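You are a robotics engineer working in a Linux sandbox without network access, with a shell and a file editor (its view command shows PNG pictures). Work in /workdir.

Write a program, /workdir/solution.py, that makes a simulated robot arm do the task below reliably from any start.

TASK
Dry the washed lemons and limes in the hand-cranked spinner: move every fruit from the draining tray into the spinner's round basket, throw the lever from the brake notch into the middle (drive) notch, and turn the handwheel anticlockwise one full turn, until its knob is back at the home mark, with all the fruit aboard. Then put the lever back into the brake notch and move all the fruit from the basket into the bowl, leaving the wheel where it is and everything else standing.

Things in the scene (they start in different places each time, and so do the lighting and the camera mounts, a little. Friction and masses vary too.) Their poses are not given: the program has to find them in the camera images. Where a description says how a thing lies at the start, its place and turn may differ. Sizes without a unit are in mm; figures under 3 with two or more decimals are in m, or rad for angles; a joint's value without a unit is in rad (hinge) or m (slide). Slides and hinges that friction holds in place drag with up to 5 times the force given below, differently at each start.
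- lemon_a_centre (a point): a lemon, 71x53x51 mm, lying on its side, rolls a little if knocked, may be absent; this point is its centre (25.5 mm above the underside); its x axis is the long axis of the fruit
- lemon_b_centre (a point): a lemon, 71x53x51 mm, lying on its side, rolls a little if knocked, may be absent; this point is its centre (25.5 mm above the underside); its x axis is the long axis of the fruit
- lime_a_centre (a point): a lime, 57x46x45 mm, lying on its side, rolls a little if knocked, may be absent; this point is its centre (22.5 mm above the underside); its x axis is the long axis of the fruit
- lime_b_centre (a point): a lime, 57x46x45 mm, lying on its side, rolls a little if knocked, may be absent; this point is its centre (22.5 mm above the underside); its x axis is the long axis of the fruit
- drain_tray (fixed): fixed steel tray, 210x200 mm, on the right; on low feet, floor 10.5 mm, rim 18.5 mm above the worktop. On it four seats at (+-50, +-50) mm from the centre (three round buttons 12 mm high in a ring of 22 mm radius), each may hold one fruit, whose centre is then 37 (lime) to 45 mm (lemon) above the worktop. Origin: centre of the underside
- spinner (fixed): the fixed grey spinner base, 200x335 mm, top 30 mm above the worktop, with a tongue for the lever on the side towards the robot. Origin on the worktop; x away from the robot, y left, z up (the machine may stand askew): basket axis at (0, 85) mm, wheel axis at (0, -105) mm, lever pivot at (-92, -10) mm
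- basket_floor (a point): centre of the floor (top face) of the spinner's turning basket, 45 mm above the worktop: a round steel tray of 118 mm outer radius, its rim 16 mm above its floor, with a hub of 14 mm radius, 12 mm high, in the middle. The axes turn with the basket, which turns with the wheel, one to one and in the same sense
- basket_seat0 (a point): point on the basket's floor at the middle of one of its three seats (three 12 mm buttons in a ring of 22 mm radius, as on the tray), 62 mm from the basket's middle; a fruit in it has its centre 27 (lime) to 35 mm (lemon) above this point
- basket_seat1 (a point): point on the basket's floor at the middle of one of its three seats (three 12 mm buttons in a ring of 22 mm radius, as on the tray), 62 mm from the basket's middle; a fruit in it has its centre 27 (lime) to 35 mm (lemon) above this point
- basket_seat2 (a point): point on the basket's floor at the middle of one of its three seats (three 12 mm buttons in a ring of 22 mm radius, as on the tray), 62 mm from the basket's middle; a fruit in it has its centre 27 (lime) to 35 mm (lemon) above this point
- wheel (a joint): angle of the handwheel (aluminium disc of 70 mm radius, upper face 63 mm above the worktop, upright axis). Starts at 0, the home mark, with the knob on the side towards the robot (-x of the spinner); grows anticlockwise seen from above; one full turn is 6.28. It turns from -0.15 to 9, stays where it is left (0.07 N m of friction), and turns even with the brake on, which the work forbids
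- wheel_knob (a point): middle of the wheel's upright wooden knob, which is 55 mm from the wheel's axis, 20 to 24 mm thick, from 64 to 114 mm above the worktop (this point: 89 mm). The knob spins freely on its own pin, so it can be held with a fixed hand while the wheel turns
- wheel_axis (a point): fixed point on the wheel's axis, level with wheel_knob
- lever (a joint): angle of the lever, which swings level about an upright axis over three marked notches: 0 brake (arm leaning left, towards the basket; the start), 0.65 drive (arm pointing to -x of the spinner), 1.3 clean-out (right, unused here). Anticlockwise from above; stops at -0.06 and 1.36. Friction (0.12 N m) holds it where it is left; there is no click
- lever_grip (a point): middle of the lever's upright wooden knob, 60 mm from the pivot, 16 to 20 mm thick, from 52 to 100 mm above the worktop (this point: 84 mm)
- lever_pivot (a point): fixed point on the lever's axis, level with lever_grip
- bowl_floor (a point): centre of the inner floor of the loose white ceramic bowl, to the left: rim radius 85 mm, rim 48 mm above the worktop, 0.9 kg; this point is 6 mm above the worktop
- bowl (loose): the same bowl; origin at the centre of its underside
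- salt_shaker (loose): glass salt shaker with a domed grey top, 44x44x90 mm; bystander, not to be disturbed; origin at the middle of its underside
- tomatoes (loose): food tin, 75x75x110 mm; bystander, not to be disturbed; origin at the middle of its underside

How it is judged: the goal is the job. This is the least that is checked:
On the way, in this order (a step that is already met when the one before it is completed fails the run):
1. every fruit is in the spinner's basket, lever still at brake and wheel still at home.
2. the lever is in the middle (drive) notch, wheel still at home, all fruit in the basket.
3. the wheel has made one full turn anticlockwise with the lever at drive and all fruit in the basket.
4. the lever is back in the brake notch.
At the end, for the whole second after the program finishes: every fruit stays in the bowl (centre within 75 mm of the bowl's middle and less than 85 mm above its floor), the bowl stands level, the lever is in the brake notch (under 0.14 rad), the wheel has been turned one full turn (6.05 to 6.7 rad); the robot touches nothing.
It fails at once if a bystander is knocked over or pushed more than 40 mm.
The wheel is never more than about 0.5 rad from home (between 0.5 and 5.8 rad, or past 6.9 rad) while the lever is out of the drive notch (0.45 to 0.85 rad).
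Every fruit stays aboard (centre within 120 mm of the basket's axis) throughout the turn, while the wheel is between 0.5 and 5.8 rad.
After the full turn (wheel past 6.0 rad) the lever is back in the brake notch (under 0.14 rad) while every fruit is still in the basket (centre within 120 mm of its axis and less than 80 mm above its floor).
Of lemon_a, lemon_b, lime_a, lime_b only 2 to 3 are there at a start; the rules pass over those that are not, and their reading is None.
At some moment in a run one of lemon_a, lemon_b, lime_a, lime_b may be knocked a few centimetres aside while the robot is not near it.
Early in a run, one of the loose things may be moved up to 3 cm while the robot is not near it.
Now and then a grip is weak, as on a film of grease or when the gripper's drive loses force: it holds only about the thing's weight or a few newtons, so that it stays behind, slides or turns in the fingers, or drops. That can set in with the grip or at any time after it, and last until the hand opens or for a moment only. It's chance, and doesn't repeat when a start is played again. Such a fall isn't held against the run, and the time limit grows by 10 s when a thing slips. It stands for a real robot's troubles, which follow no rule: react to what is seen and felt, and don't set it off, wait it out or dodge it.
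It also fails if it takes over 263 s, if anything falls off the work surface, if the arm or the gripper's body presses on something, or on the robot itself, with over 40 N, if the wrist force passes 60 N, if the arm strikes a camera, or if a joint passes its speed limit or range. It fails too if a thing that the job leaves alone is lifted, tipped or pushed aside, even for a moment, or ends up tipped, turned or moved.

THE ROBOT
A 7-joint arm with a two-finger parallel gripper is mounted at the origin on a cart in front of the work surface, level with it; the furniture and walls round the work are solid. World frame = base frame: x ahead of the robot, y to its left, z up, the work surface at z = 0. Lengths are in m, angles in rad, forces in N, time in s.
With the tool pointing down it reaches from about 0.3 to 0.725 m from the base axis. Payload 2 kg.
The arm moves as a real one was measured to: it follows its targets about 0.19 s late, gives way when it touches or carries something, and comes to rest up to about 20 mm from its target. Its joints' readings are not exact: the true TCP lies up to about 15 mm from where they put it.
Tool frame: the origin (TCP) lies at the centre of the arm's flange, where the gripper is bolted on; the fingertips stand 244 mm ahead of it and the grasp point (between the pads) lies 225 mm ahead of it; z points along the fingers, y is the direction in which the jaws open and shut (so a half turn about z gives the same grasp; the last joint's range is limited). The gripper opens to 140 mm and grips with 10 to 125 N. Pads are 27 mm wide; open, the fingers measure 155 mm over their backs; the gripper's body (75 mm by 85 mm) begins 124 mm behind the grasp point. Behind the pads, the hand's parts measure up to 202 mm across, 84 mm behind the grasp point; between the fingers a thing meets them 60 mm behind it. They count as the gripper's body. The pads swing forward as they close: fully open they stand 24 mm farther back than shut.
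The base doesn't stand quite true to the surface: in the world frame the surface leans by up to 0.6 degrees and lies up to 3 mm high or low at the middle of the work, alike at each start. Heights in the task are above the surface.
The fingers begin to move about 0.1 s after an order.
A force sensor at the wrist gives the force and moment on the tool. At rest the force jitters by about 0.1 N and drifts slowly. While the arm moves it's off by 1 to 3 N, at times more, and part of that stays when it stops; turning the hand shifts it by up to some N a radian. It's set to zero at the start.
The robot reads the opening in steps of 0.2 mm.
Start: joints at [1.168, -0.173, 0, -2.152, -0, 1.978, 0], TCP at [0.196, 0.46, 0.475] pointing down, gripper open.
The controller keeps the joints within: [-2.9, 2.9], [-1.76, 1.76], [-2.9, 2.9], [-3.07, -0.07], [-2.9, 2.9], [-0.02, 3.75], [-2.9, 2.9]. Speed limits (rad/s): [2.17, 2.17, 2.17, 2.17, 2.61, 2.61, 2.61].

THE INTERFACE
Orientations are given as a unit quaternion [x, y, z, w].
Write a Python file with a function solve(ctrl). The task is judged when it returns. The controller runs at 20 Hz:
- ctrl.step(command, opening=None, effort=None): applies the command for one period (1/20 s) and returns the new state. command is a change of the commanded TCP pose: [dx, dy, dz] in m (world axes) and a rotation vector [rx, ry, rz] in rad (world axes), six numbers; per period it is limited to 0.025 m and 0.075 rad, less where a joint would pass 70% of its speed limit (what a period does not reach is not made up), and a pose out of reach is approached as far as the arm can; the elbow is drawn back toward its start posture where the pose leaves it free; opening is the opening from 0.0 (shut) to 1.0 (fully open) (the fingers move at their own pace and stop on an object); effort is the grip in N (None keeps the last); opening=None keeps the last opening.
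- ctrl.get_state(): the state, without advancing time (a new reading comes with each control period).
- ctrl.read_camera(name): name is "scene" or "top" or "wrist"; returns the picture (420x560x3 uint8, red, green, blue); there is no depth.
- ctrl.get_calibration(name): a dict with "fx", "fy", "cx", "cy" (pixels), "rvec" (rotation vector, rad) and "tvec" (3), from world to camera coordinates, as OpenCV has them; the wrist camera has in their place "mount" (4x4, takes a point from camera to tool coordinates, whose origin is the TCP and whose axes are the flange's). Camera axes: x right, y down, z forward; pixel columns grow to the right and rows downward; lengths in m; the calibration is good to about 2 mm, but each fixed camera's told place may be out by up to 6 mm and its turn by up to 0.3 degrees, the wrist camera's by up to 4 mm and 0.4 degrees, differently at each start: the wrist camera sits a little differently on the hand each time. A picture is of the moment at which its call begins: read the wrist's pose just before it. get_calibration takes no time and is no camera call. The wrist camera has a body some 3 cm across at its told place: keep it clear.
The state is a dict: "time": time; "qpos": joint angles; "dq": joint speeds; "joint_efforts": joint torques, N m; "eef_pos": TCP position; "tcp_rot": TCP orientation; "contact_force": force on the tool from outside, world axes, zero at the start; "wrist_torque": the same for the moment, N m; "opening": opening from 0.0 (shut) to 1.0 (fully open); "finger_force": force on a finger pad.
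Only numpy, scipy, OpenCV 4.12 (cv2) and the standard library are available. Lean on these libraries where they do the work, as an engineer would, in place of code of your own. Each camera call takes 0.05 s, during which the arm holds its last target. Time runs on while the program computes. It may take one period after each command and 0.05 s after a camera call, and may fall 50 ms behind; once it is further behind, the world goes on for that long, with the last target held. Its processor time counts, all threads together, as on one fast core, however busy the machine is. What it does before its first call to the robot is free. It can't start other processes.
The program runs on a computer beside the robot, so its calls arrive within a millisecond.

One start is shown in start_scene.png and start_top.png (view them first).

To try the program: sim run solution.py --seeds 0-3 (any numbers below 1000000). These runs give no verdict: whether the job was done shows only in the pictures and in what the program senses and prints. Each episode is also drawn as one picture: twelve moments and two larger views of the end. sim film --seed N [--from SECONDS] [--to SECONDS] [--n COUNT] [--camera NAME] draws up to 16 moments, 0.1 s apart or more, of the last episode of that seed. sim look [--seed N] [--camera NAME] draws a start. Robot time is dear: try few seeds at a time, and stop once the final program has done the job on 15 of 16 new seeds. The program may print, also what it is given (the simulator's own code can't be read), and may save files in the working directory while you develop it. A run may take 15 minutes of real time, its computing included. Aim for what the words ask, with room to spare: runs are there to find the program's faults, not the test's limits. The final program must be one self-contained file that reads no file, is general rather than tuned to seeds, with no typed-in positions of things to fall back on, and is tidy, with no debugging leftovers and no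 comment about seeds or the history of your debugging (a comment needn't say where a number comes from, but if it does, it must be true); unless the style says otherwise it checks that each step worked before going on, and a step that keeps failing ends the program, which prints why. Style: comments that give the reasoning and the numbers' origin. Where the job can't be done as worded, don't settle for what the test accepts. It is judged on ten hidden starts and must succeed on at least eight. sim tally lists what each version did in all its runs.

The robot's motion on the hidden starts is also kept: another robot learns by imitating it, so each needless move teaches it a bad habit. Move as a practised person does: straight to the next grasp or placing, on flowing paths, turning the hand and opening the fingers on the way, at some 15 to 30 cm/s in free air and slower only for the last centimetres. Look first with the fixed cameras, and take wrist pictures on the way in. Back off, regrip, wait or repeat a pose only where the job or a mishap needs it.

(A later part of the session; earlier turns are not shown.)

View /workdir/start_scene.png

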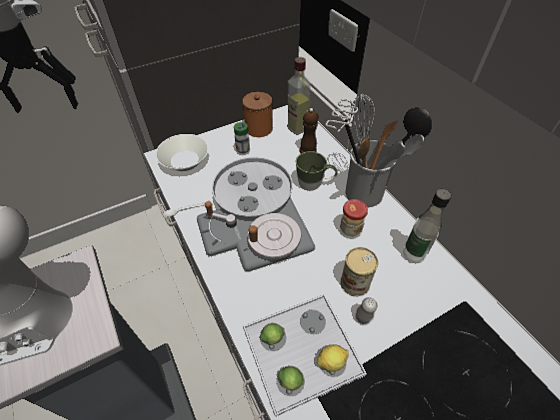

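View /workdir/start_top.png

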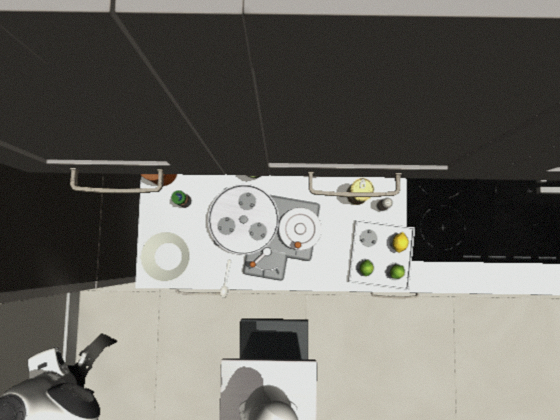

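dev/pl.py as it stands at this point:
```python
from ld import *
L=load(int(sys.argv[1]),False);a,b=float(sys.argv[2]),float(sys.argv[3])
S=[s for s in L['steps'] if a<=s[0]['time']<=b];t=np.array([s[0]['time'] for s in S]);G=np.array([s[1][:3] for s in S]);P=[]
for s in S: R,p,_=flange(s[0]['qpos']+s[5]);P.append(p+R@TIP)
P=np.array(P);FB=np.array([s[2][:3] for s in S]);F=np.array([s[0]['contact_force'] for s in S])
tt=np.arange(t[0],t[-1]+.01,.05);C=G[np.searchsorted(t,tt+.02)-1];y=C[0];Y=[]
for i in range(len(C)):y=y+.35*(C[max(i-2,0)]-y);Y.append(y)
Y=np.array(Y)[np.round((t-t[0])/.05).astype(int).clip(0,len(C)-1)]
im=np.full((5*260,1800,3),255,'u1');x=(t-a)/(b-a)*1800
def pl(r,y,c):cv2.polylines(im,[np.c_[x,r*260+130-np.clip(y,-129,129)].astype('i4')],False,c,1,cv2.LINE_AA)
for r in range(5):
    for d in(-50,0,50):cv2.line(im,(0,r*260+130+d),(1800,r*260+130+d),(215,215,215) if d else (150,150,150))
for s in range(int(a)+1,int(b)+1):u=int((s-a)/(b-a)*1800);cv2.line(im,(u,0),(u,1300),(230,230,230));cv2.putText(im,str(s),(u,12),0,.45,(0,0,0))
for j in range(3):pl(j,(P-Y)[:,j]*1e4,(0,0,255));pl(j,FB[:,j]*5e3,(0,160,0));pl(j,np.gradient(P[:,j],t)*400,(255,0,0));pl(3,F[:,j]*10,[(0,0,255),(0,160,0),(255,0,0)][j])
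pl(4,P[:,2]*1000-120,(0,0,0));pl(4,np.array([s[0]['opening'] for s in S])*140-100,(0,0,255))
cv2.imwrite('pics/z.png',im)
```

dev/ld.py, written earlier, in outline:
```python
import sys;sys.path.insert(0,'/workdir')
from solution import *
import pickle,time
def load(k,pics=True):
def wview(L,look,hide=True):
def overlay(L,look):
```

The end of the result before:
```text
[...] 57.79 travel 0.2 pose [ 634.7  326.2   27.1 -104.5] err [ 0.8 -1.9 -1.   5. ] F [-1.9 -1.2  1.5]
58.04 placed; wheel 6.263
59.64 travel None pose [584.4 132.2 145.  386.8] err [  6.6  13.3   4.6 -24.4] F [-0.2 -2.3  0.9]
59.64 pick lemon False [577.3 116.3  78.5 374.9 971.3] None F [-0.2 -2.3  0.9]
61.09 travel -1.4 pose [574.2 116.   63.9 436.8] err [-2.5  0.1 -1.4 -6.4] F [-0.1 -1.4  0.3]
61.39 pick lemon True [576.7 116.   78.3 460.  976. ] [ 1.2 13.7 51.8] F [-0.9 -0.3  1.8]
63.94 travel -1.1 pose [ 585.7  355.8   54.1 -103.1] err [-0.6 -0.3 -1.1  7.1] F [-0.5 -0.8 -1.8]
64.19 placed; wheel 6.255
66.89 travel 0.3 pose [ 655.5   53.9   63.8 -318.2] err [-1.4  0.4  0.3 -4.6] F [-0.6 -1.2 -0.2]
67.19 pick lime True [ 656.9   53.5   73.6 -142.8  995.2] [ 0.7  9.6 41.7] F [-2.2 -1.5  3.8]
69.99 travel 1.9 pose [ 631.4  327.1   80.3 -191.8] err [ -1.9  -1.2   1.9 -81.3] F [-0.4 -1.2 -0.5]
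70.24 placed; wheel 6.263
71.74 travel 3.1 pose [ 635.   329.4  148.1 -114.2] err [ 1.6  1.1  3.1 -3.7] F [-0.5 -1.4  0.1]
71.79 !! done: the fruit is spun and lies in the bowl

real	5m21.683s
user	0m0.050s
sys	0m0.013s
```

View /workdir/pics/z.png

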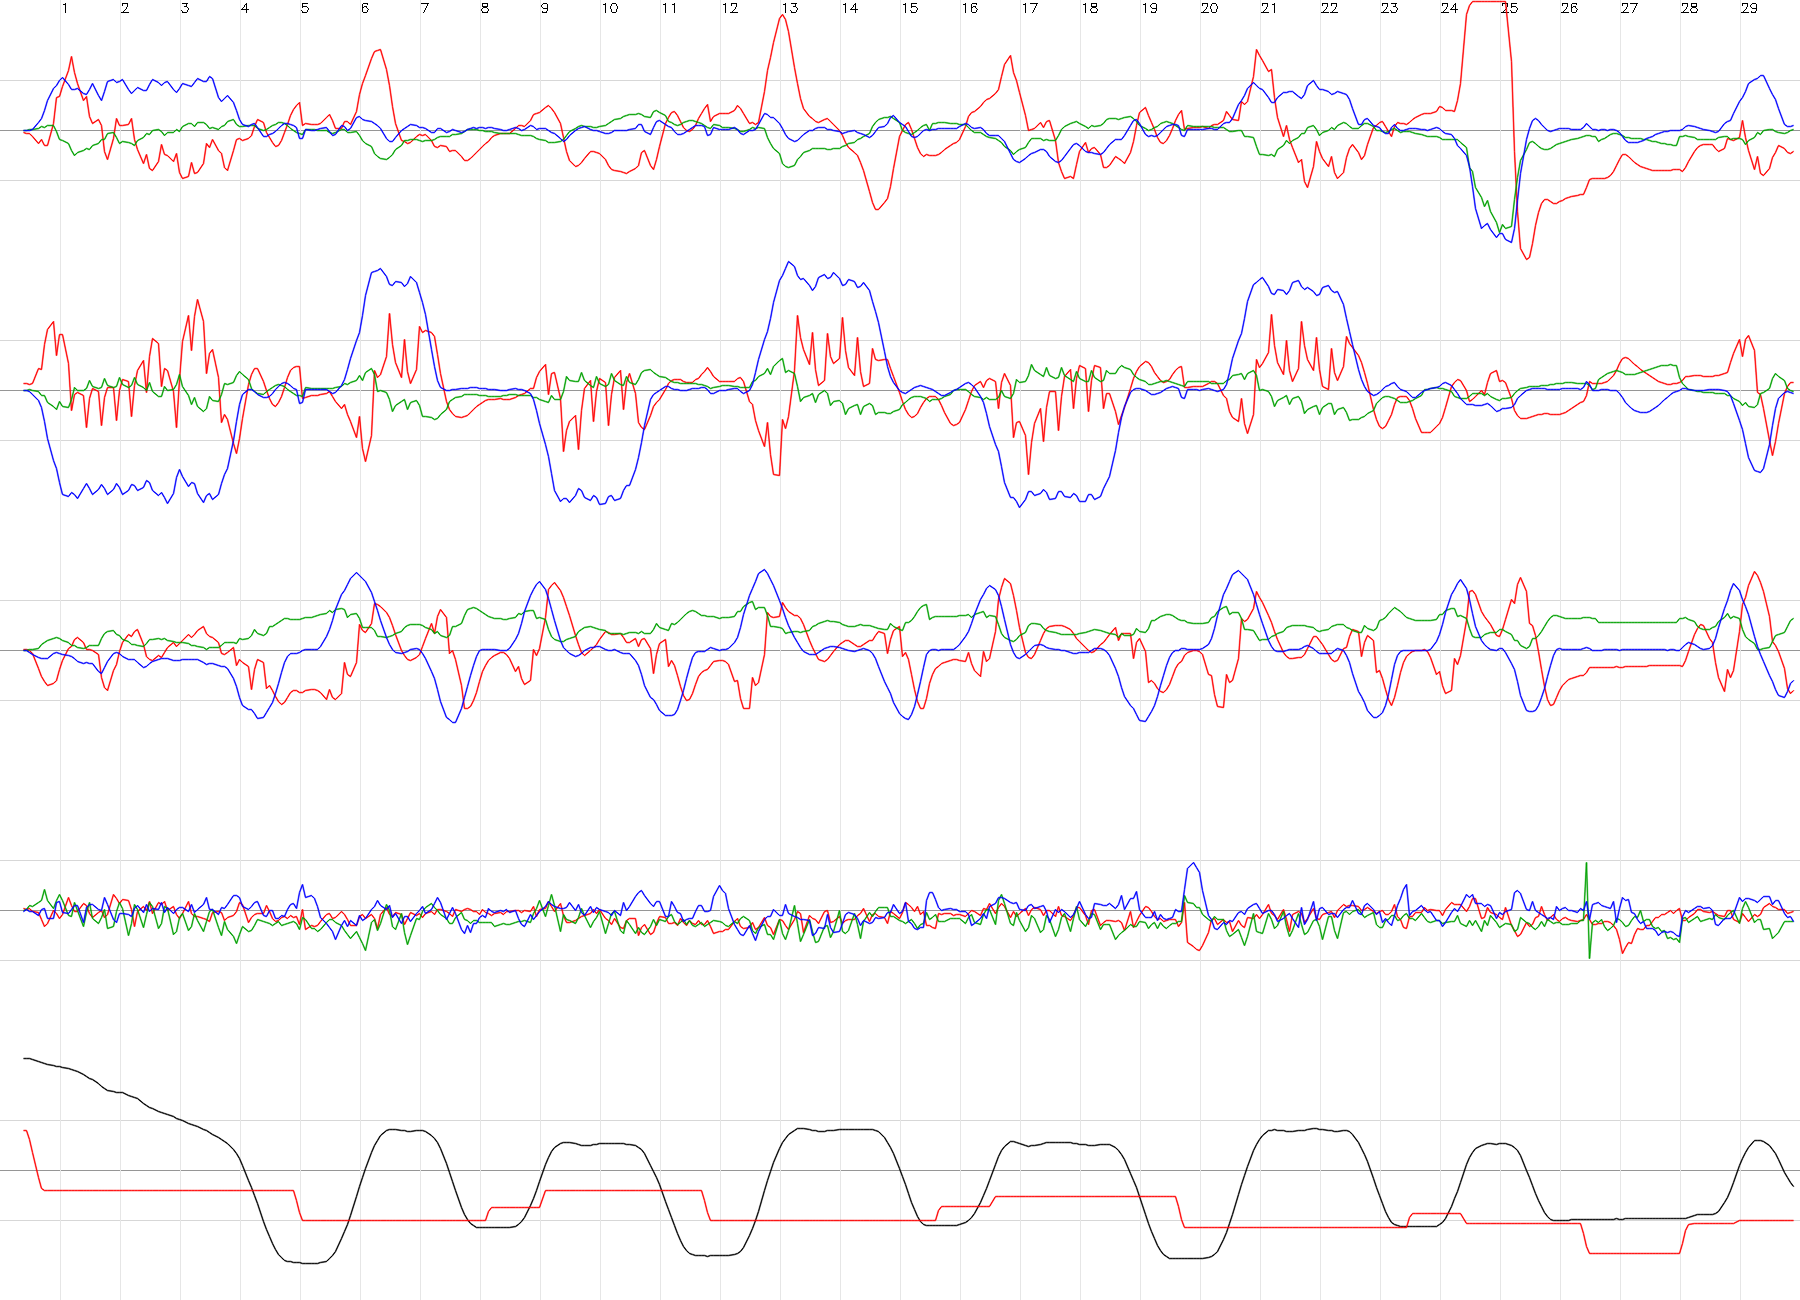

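```bash
cd /workdir; python3 dev/ld.py 1 25.4 28.1 28.9 29.4 29.7 30.2 31.5 32.2 32.7 33.0 33.7 37.2; python3 dev/pl.py 1 0 1 >/dev/null; python3 dev/ld.py 1 25.4 28.1 28.9 29.4 29.7 30.2 31.5 32.2 32.7 33.0 33.7 37.2; sim film --seed 7 --from 27.5 --to 30.5 --n 12 --camera scene
```

View /workdir/pics/z.png

```text
picture: /workdir/pics/part_0_7.png
```

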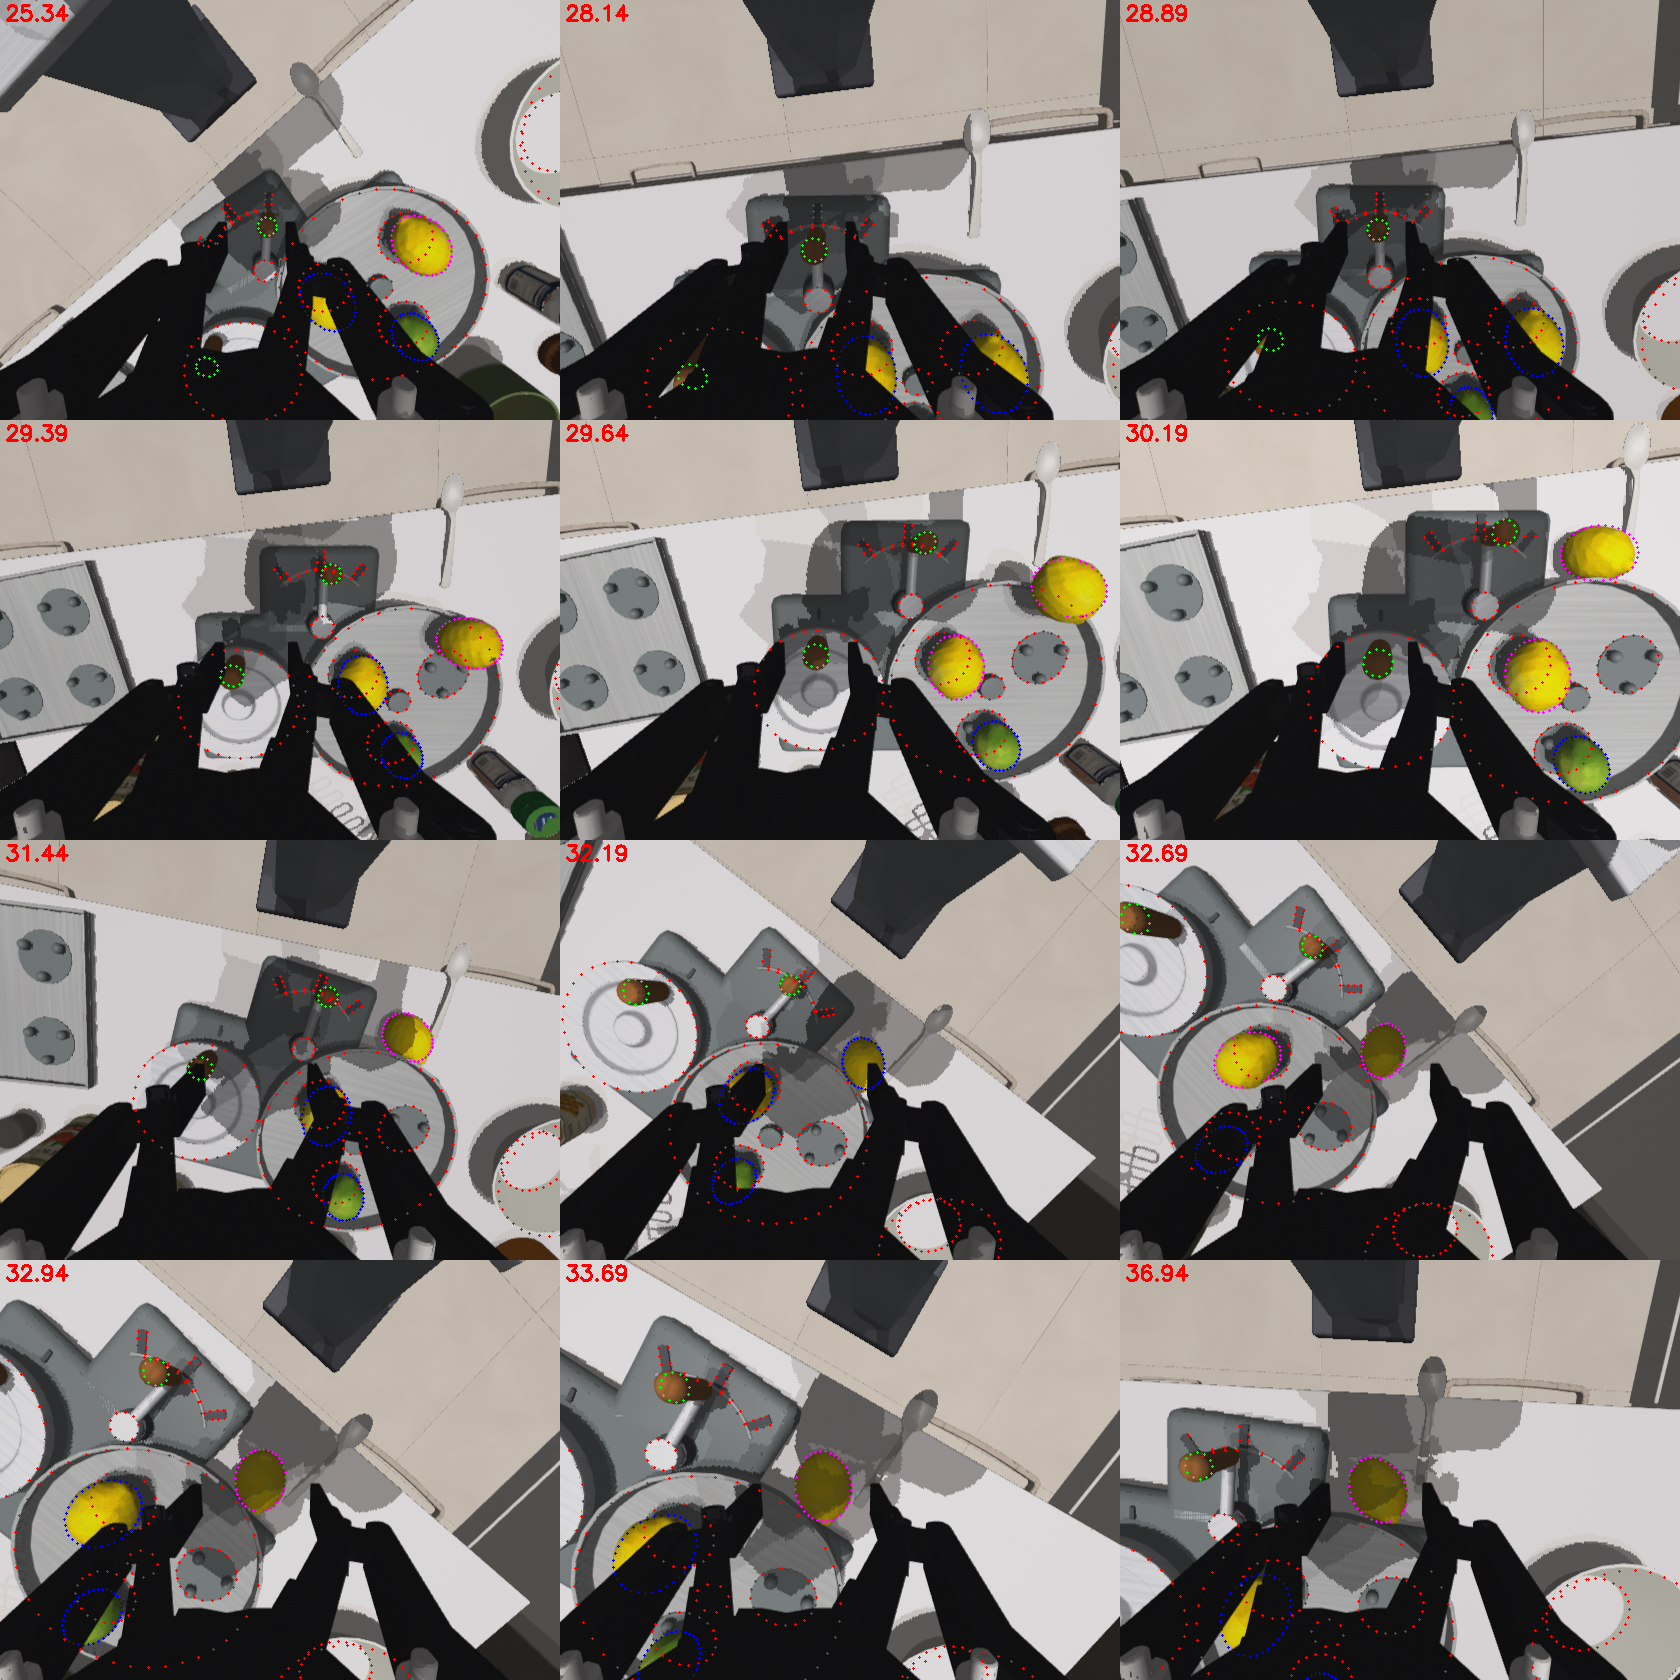

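```bash
cd /workdir; python3 - <<'E'
import sys;sys.path.insert(0,'dev')
from ld import *
o=[]
for k,ts in((0,(37.7,39.5,42.9)),(1,(63.2,65.0,69.4))):
    L=load(k);o+=[overlay(L,min(L['looks'],key=lambda l:abs(l['t']-t))) for t in ts]+[L['end']['wrist'][:,:,::-1]]
    z=lambda im:cv2.resize(im[140:280,140:327,::-1],(560,420),interpolation=cv2.INTER_CUBIC)
    o+=[z(L['pics'][1][2]),z(L['end']['scene'])]
sheet(o)
E
```

View /workdir/pics/z.png

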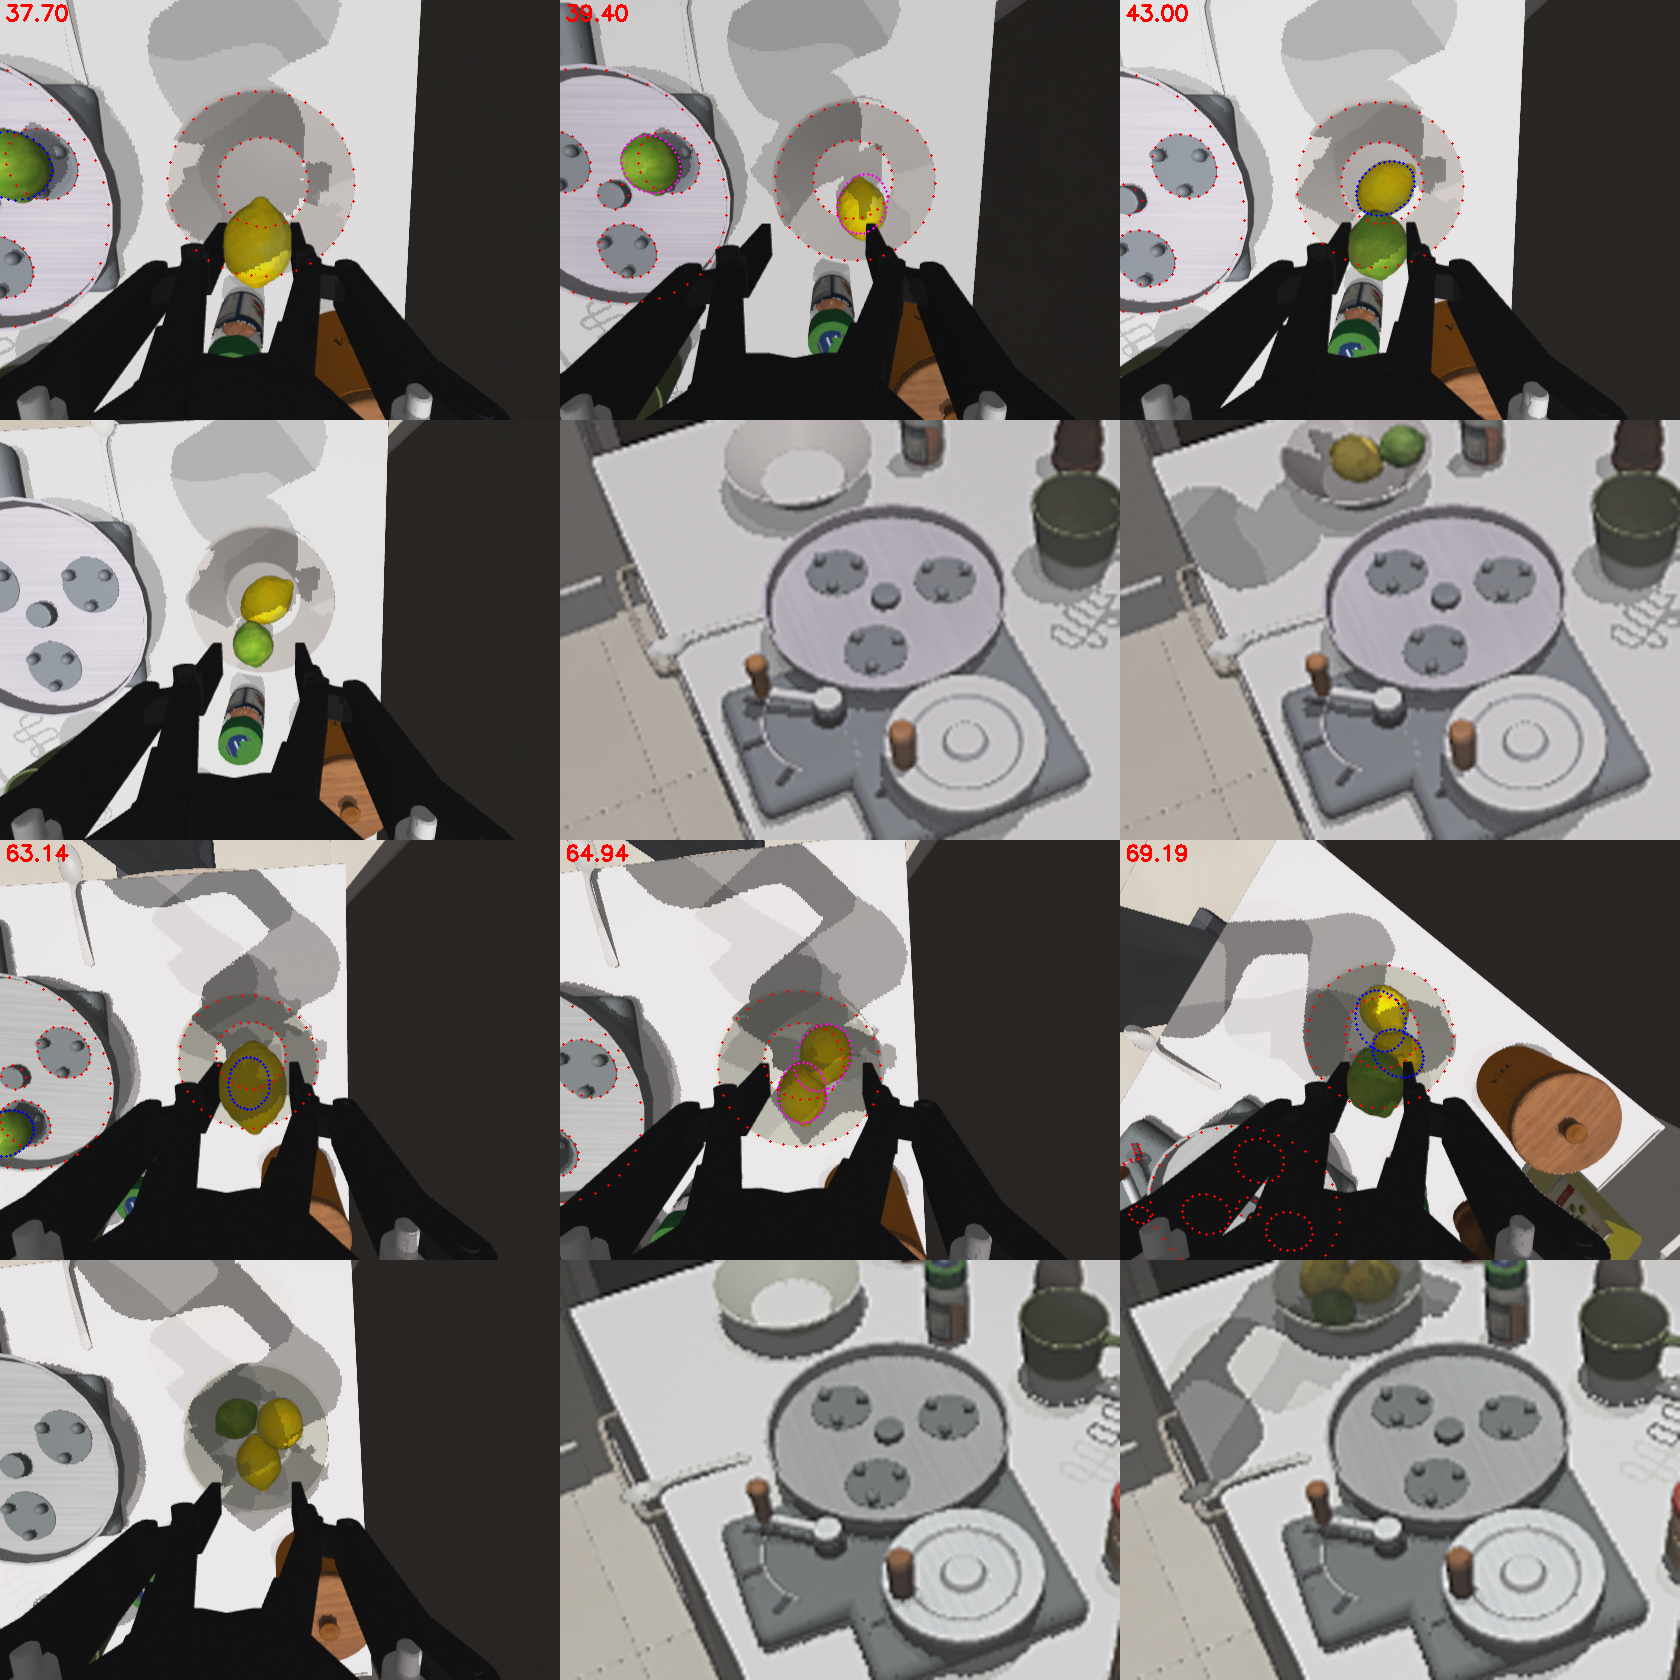

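```bash
cd /workdir && wc -l solution.py && sed -n 1,420p solution.py
```

```bash
cd /workdir && sed -n 420,850p solution.py
```

```bash
cd /workdir && sed -n 850,1300p solution.py
```

```bash
cd /workdir && cat dev/rec.py dev/mk.py dev/ed.py dev/inj_touch.py; ls data pics dev; sim tally
```

```text
1314 solution.py
"""Dry lemons and limes in a hand-cranked spinner and move them to a bowl.

Seeing: every thing is an outline of known size that is fitted to the edges in
a picture. The fixed cameras give the first estimates, good to about a
centimetre. Wrist pictures taken on the way refine them in one Kalman filter,
which also learns the errors of the arm's joint readings.

Moving: the fingertips follow smooth arches (rise, cross and descend, all
overlapping) towards goals that the pictures keep correcting.

Lengths are in m, angles in rad. A pose is (x, y, z, yaw) of the point between
the fingertips, with the hand pointing down.
"""
from collections import deque, namedtuple
from copy import copy
from functools import cached_property

import cv2
import numpy as np
from scipy.linalg import block_diag
from scipy.optimize import approx_fprime, least_squares, linear_sum_assignment
from scipy.spatial.transform import Rotation

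cv2.setNumThreads(1)  # the time of all threads is charged, so more gain nothing

# ---- The things. Sizes are the task's, or measured in wrist pictures. ---------
BASKET_AXIS = np.array([0.0, 0.085, 0.045])  # spinner frame, on the basket's floor
BASKET_RADIUS, BASKET_RIM = 0.118, 0.016
SEAT_RING = 0.062
SEAT_BEARINGS = np.arange(3) * 2 * np.pi / 3  # seen with the wheel at home
WHEEL_CENTRE, WHEEL_RADIUS = np.array([0.0, -0.105, 0.063]), 0.070
LEVER_PIVOT, BASE_TOP = np.array([-0.092, -0.010, 0.0]), 0.030
BRAKE, DRIVE, FULL_TURN = 0.0, 0.65, 2 * np.pi
BOWL_RIM = (0.081, 0.048)  # inner radius (measured), height
BOWL_FLOOR = (0.0455, 0.006)  # radius (measured), height
TRAY_FLOOR = 0.0105

# half_length and radius are those of the ellipsoid that matches the outline,
# without the pointed ends; roundness is how much that size varies with the view.
# seated is the centre's height above a seat. depth is how far the fingertips
# reach below the centre, which leaves them 5 mm or more above the buttons.
Kind = namedtuple("Kind", "name half_length radius roundness seated depth hues")
LEMON = Kind("lemon", 0.0330, 0.0258, 0.03, 0.034, 0.013, (38, 67))
LIME = Kind("lime", 0.0260, 0.0226, 0.01, 0.027, 0.010, (67, 100))
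WOOD_HUES = (12, 36)  # measured hues: wood 18-28, lemons 42-62, limes 70-92 degrees

# zero is the bearing of the knob's arm in the spinner's frame at joint angle 0.
Knob = namedtuple("Knob", "name pivot arm zero radius bottom top")
WHEEL = Knob("wheel", tuple(WHEEL_CENTRE[:2]), 0.055, np.pi, 0.011, 0.064, 0.114)
LEVER = Knob("lever", tuple(LEVER_PIVOT[:2]), 0.060, np.pi - DRIVE, 0.009, 0.052, 0.100)

# ---- The robot ---------------------------------------------------------------
PERIOD = 0.05
STROKE = 0.140
TIP = np.array([0.0, 0.0, 0.242])  # fingertips in the tool frame, round a fruit
PAD_HALF_WIDTH, PAD_THICKNESS = 0.0135, 0.0075
KNUCKLE = 0.031  # (202 - 140) / 2 mm: what the linkage adds outside each pad
REACH = (0.30, 0.76)  # the task's 0.725 m holds at any height; low down there is a little more
UP = np.array([0.0, 0.0, 1.0])

# ---- The manner of working ---------------------------------------------------
CRUISE_HEIGHT = 0.145  # of the fingertips: 30 mm over the wheel's knob, the tallest thing passed
CARRY_HEIGHT = 0.160  # a held fruit hangs 15 mm below the fingertips
CRUISE_SPEED, LIFT_SPEED, CRANK_SPEED = 0.28, 0.18, 0.09  # m/s
TURN_SPEED = 1.0  # rad/s
MAX_YAW = 1.75  # keeps the last joint in range, and the camera off the utensils at the back
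FRUIT_GRIP, KNOB_GRIP = 30.0, 50.0  # N; a fruit weighs about 1 N, a knob drags with up to 10 N
APPROACH_SLACK, RELEASE_SLACK = 0.028, 0.014  # opening beyond a thing's width
KNOB_DEPTH = 0.028  # fingertips below a knob's top, which keeps them above the basket's rim
SOFT_TOUCH, FIRM_TOUCH = 2.5, 6.0  # N; in a free descent the reading wanders by 1.5
PICTURE_INTERVAL = 0.25
TRIES = 5


class Failure(Exception):
    """A step of the job could not be done."""


# ---- Geometry ----------------------------------------------------------------
def unit(angle):
    """Level unit vector(s) with the given bearing."""
    return np.stack([np.cos(angle), np.sin(angle), np.zeros_like(angle)], axis=-1)


def turned(yaw):
    c, s = np.cos(yaw), np.sin(yaw)
    return np.array([[c, -s, 0.0], [s, c, 0.0], [0.0, 0.0, 1.0]])


def wrap(angle, period=2 * np.pi):
    return (angle + period / 2) % period - period / 2


def apart(a, b):
    """Distance seen from above."""
    return np.hypot(a[..., 0] - b[..., 0], a[..., 1] - b[..., 1])


def grid(xs, ys, zs=(0.0,)):
    return np.stack(np.meshgrid(xs, ys, zs), axis=-1).reshape(-1, 3)


def box(xs, ys, zs):
    """Corners of a box, given its two limits on each axis."""
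    return np.array([(x, y, z) for x in xs for y in ys for z in zs])


# An outline is an array [points, tangents], directed so that the brighter side
# of the edge is on the right as the camera sees it.
def arc(centre, radius, angles, bright_inside=False):
    tangents = unit(angles + (-np.pi / 2 if bright_inside else np.pi / 2))
    return np.array([centre + radius * unit(angles), tangents])


def circle(centre, radius, count, bright_inside=False):
    return arc(centre, radius, np.arange(count) * 2 * np.pi / count, bright_inside)


def line(start, end, count):
    start, end = np.asarray(start), np.asarray(end)
    along = np.linspace(0.15, 0.85, count)[:, None]  # corners have no clear edge
    tangent = (end - start) / np.linalg.norm(end - start)
    return np.array([start + along * (end - start), np.tile(tangent, (count, 1))])


def join(outlines):
    return np.concatenate(outlines, axis=1)


def shifted(outline, shift):
    return np.array([outline[0] + shift, outline[1]])


def flange(joints):
    """Rotation, origin and Jacobian of the flange, from the Franka arm's link
    table (which reproduces the reported TCP to 0.1 mm)."""
    offsets = (0, 0, 0, 0.0825, -0.0825, 0, 0.088)
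    lengths = (0.333, 0, 0.316, 0, 0.384, 0, 0.107)
    twists = np.pi / 2 * np.array([0, -1, 1, 1, -1, 1, 1])
    rotation, origin, axes, origins = np.eye(3), np.zeros(3), [], []
    for offset, length, twist, joint in zip(offsets, lengths, twists, joints):
        origin = origin + offset * rotation[:, 0]
        rotation = rotation @ cv2.Rodrigues(np.array([twist, 0.0, 0.0]))[0] @ turned(joint)
        origin = origin + length * rotation[:, 2]
        axes.append(rotation[:, 2])
        origins.append(origin)
    return rotation, origin, np.hstack([np.cross(axes, origin - np.array(origins)), axes]).T


def tip_length(gap):
    """Flange to fingertips. The pads swing on 100 mm links, which gives the
    task's 244 mm when shut and 220 mm when fully open."""
    return 0.144 + np.sqrt(0.1 ** 2 - (gap / 2 - 0.005) ** 2)


def hand_parts(gap):
    """Convex pieces (tool frame) that cover the hand in the wrist picture."""
    tip, inner = tip_length(gap), gap / 2
    parts = [box((-0.011, 0.04), (-0.045, 0.045), (0.08, 0.10))]
    for side in (1, -1):
        pad = box((-0.014, 0.014), (inner, inner + 0.008), (tip - 0.065, tip))
        knuckle = box((-0.018, 0.018), (inner + 0.002, inner + KNUCKLE), (tip - 0.085, tip - 0.066))
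        root = box((-0.018, 0.018), (0.005, 0.065), (0.06, 0.07))
        parts += [pad * [1, side, 1], np.vstack([knuckle, root]) * [1, side, 1]]
    return parts


# ---- Pictures ----------------------------------------------------------------
def sample(image, pixels):
    """Interpolated values at an array of (column, row), which has three axes."""
    return cv2.remap(image, pixels.astype(np.float32), None, cv2.INTER_LINEAR)


class View:
    """A picture with the pose of its camera."""

    def __init__(self, image, calibration, rotation, origin):
        self.image, self.rotation, self.origin = image, rotation, origin
        self.focal = np.array([calibration["fx"], calibration["fy"]])
        self.centre = np.array([calibration["cx"], calibration["cy"]])
        self.clear = np.zeros(image.shape[:2], np.uint8)
        self.clear[3:-3, 3:-3] = 1

    def corrected(self, points, joint_errors):
        """Where points would seem to be if the joints had these errors."""
        return points

    def project(self, points):
        local = (points - self.origin) @ self.rotation
        return local[..., :2] / np.maximum(local[..., 2:], 0.01) * self.focal + self.centre

    def at_height(self, pixel, z):
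        ray = self.rotation @ np.append((pixel - self.centre) / self.focal, 1.0)
        return self.origin + ray * (z - self.origin[2]) / ray[2]

    def scale(self, point):
        """Pixels per metre at a point."""
        return self.focal[0] / max((point - self.origin) @ self.rotation[:, 2], 0.01)

    def hide(self, corners):
        """Mark a convex body in front of the scene, with a border of 3 pixels."""
        hull = cv2.convexHull(self.project(corners).round().astype(np.int32))
        cv2.fillConvexPoly(self.clear, hull, 0)
        cv2.polylines(self.clear, [hull], True, 0, 6)

    def shows(self, points):
        return sample(self.clear, self.project(points)[None])[0] > 0

    @cached_property
    def hsv(self):
        return cv2.cvtColor(self.image.astype(np.float32), cv2.COLOR_RGB2HSV)

    @cached_property
    def coloured(self):
        """Steel and crockery stay under a saturation of 0.2, the beige floor under
        0.25, and fruit above 0.3 even in glare. Black has only noise for colour."""
        hue, saturation, value = cv2.split(self.hsv)
        beige = (hue > 32) & (hue < 55)
        return ((saturation > np.where(beige, 0.3, 0.25)) & (saturation * value > 12)).astype(np.uint8)

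    def without_colour(self):
        """The same view with fruit and knobs marked as hiding what is behind."""
        view = copy(self)
        view.clear = self.clear & ~cv2.dilate(self.coloured, np.ones((5, 5)))
        return view

    def mask(self, hues):
        hue = self.hsv[..., 0]
        return self.coloured & (hue >= hues[0]) & (hue < hues[1])

    @cached_property
    def grey(self):
        grey = cv2.cvtColor(self.image, cv2.COLOR_RGB2GRAY).astype(np.float32)
        return cv2.GaussianBlur(grey, (0, 0), 0.7)

    @cached_property
    def chroma(self):
        """Green over blue: high on fruit, lit or shaded, and blind to glare."""
        chroma = cv2.subtract(self.image[..., 1], self.image[..., 2]).astype(np.float32)
        return cv2.GaussianBlur(chroma, (0, 0), 0.7)

    @cached_property
    def edge_field(self):
        """Gradient that saturates, so that edges in shadow count like lit ones."""
        log = cv2.GaussianBlur(np.log(self.grey + 10), (0, 0), 1.0)
        dx, dy = (cv2.Sobel(log, cv2.CV_32F, *order, scale=1 / 8) for order in ((1, 0), (0, 1)))
        weight = self.clear / (cv2.magnitude(dx, dy) + 0.02)
        return cv2.merge([dx * weight, dy * weight])

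    def normals(self, outline):
        """An outline's pixels, and the normals there towards its bright side."""
        pixels = self.project(outline[0])
        along = self.project(outline[0] + 0.001 * outline[1]) - pixels
        along /= np.linalg.norm(along, axis=1, keepdims=True) + 1e-9
        return pixels, along[:, ::-1] * [-1, 1]

    def agreement(self, outline, shifts):
        """How well (-1 to 1) the outline lies on edges, for each shift of it."""
        outline = outline[:, ::1 + outline.shape[1] // 80]  # some 60 points are enough
        normals = self.normals(shifted(outline, shifts.mean(axis=0)))[1]
        local = ((outline[0] - self.origin) @ self.rotation).T.astype(np.float32)
        moved = (shifts @ self.rotation).T.astype(np.float32)
        x, y, z = moved[:, :, None] + local[:, None, :]
        (fx, fy), (cx, cy) = self.focal.tolist(), self.centre.tolist()
        field = cv2.remap(self.edge_field, x / z * fx + cx, y / z * fy + cy, cv2.INTER_LINEAR)
        return field.reshape(len(shifts), -1) @ normals.ravel().astype(np.float32) / len(normals)

    def edges(self, outline, channel, reach):
        """The nearest clear edge within reach pixels of each point of an outline.
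        Returns the edges' pixels, their normals, and which of them were found."""
        pixels, normals = self.normals(outline)
        steps = np.arange(-reach - 1, reach + 1.1, 0.5)
        profile = sample(channel, pixels[:, None] + steps[:, None] * normals[:, None])
        slope = profile[:, 2:] - profile[:, :-2]
        before, at, after = slope[:, :-2], slope[:, 1:-1], slope[:, 2:]
        steps = steps[2:-2]
        contrast = at / (profile[:, 2:-2] + 10) * ((at >= before) & (at >= after))
        merit = np.minimum(contrast, 0.15) * np.exp(-(steps / reach) ** 2)
        best = np.arange(len(pixels)), merit.argmax(axis=1)
        bend = np.minimum((before - 2 * at + after)[best], -1e-6)
        offset = steps[best[1]] + np.clip(0.25 * (before - after)[best] / bend, -0.5, 0.5)
        found = pixels + offset[:, None] * normals
        return found, normals, (contrast[best] > 0.03) & (sample(self.clear, found[None])[0] > 0)


class WristView(View):
    """A wrist picture, whose pose is only as good as the joint angles."""

    def __init__(self, image, calibration, mount, state, joint_errors):
        self.joint_errors = joint_errors
        self.tool_rotation, self.tool_origin, self.jacobian = flange(state["qpos"] + joint_errors)
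        super().__init__(image, calibration, self.tool_rotation @ mount[:3, :3], self.from_tool(mount[:3, 3]))
        for part in hand_parts(state["opening"] * STROKE):
            self.hide(self.from_tool(part))

    def from_tool(self, points):
        return self.tool_origin + points @ self.tool_rotation.T

    def corrected(self, points, joint_errors):
        twist = self.jacobian @ (joint_errors - self.joint_errors)
        return (points - self.tool_origin - twist[:3]) @ cv2.Rodrigues(twist[3:])[0] + self.tool_origin


# ---- Things that are found and followed in pictures --------------------------
class Belief:
    """Mean and covariance of all that is estimated. The first seven entries are
    the errors of the joint readings; 15 mm at the TCP is some 0.01 rad a joint."""

    JOINTS = np.arange(7)

    def __init__(self):
        self.mean, self.covariance = np.zeros(0), np.zeros((0, 0))
        self.add(np.zeros(7), [0.012] * 7)

    @property
    def joint_errors(self):
        return self.mean[self.JOINTS]

    def add(self, mean, spread):
        self.mean = np.append(self.mean, mean)
        self.covariance = block_diag(self.covariance, np.diag(np.square(spread)))
        return np.arange(len(self.mean) - len(mean), len(self.mean))

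    def loosen(self, index, spread):
        self.covariance[index, index] += np.square(spread)

    def revise(self, index, mean, covariance):
        """Take over a better estimate of some entries; the correlated ones follow."""
        old = self.covariance[np.ix_(index, index)]
        gain = np.linalg.solve(old, self.covariance[index]).T
        self.mean += gain @ (mean - self.mean[index])
        self.covariance += gain @ (covariance - old) @ gain.T
        self.covariance = (self.covariance + self.covariance.T) / 2


class Thing:
    """Some entries of a belief, beginning with (x, y, z), and their outline."""

    channel = "grey"
    edge_noise = 1.5  # pixels; edges scatter by 0.4, but neighbours err together

    def __init__(self, belief, state, spread):
        self.belief, self.index = belief, belief.add(state, spread)

    @property
    def state(self):
        return self.belief.mean[self.index]

    @property
    def position(self):
        return self.state[:3]

    def put(self, values, first=0):
        self.belief.mean[self.index[first:first + len(values)]] = values

    def loosen(self, spread, first=0):
        self.belief.loosen(self.index[first:first + len(spread)], spread)

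    def outline(self, state, view):
        raise NotImplementedError

    def seen(self, view, state=None, joint_errors=None):
        """The outline, placed for projecting into the view."""
        points, tangents = self.outline(self.state if state is None else state, view)
        errors = self.belief.joint_errors if joint_errors is None else joint_errors
        return np.array([view.corrected(points, errors), tangents])

    def share_in(self, view, state=None):
        return view.shows(self.seen(view, state)[0]).mean()

    def best_shift(self, views, shifts, state=None):
        """Coarse search: (agreement, shift) of the best of the shifts."""
        score = np.mean([view.agreement(self.seen(view, state), shifts) for view in views], axis=0)
        return score.max(), shifts[score.argmax()]

    def fit(self, view, start=None, reaches=(5, 2), least=0.0):
        """Robust Kalman update from the edges in one picture, searched round start.
        It is dropped unless 55 % of the outline in view, and the share least of
        the whole outline, ends up on an edge."""
        index = np.append(self.belief.JOINTS, self.index)
        prior = self.belief.mean[index]
        whiten = np.linalg.inv(np.linalg.cholesky(self.belief.covariance[np.ix_(index, index)]))
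        x = prior if start is None else np.append(prior[:7], start)

        def misses(x):
            return ((view.project(self.seen(view, x[7:], x[:7])[0]) - edge) * normal).sum(axis=1)[found]

        for reach in reaches:
            edge, normal, found = view.edges(self.seen(view, x[7:], x[:7]), getattr(view, self.channel), reach)
            if found.sum() < 12:
                return False
            # Within a few pixels the projection is as good as linear.
            slope = np.vstack([approx_fprime(x, misses, 1e-6) / self.edge_noise, whiten])
            value = np.append(misses(x) / self.edge_noise, whiten @ (x - prior))
            result = least_squares(lambda step: value + slope @ step, np.zeros_like(x), lambda _: slope,
                                   loss="soft_l1", x_scale="jac", max_nfev=6)
            x = x + result.x
        hits = np.sum(np.abs(misses(x)) < 1.3)
        if hits < len(found) * max(least, 0.55 * self.share_in(view, x[7:])):
            return False
        self.belief.revise(index, x, np.linalg.inv(slope.T @ slope))
        return True


class Fingertips(Thing):
    """The open pads as the wrist camera sees them. How far they seem to be from
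    their true place is the error of the camera's told mount."""

    edge_noise = 0.7

    def __init__(self):
        super().__init__(Belief(), np.zeros(3), [0.003] * 3)

    def outline(self, state, view):
        # The open pads look 141.6 mm apart: with that the error averages zero over
        # many starts, and the fingertips touch the worktop at the predicted height.
        tip, half, edges = tip_length(STROKE), PAD_HALF_WIDTH, []
        for side in (1, -1):
            inner, outer = side * 0.0708, side * (0.0708 + PAD_THICKNESS)
            corners = [(-half, outer, tip), (-half, inner, tip), (half, inner, tip),
```

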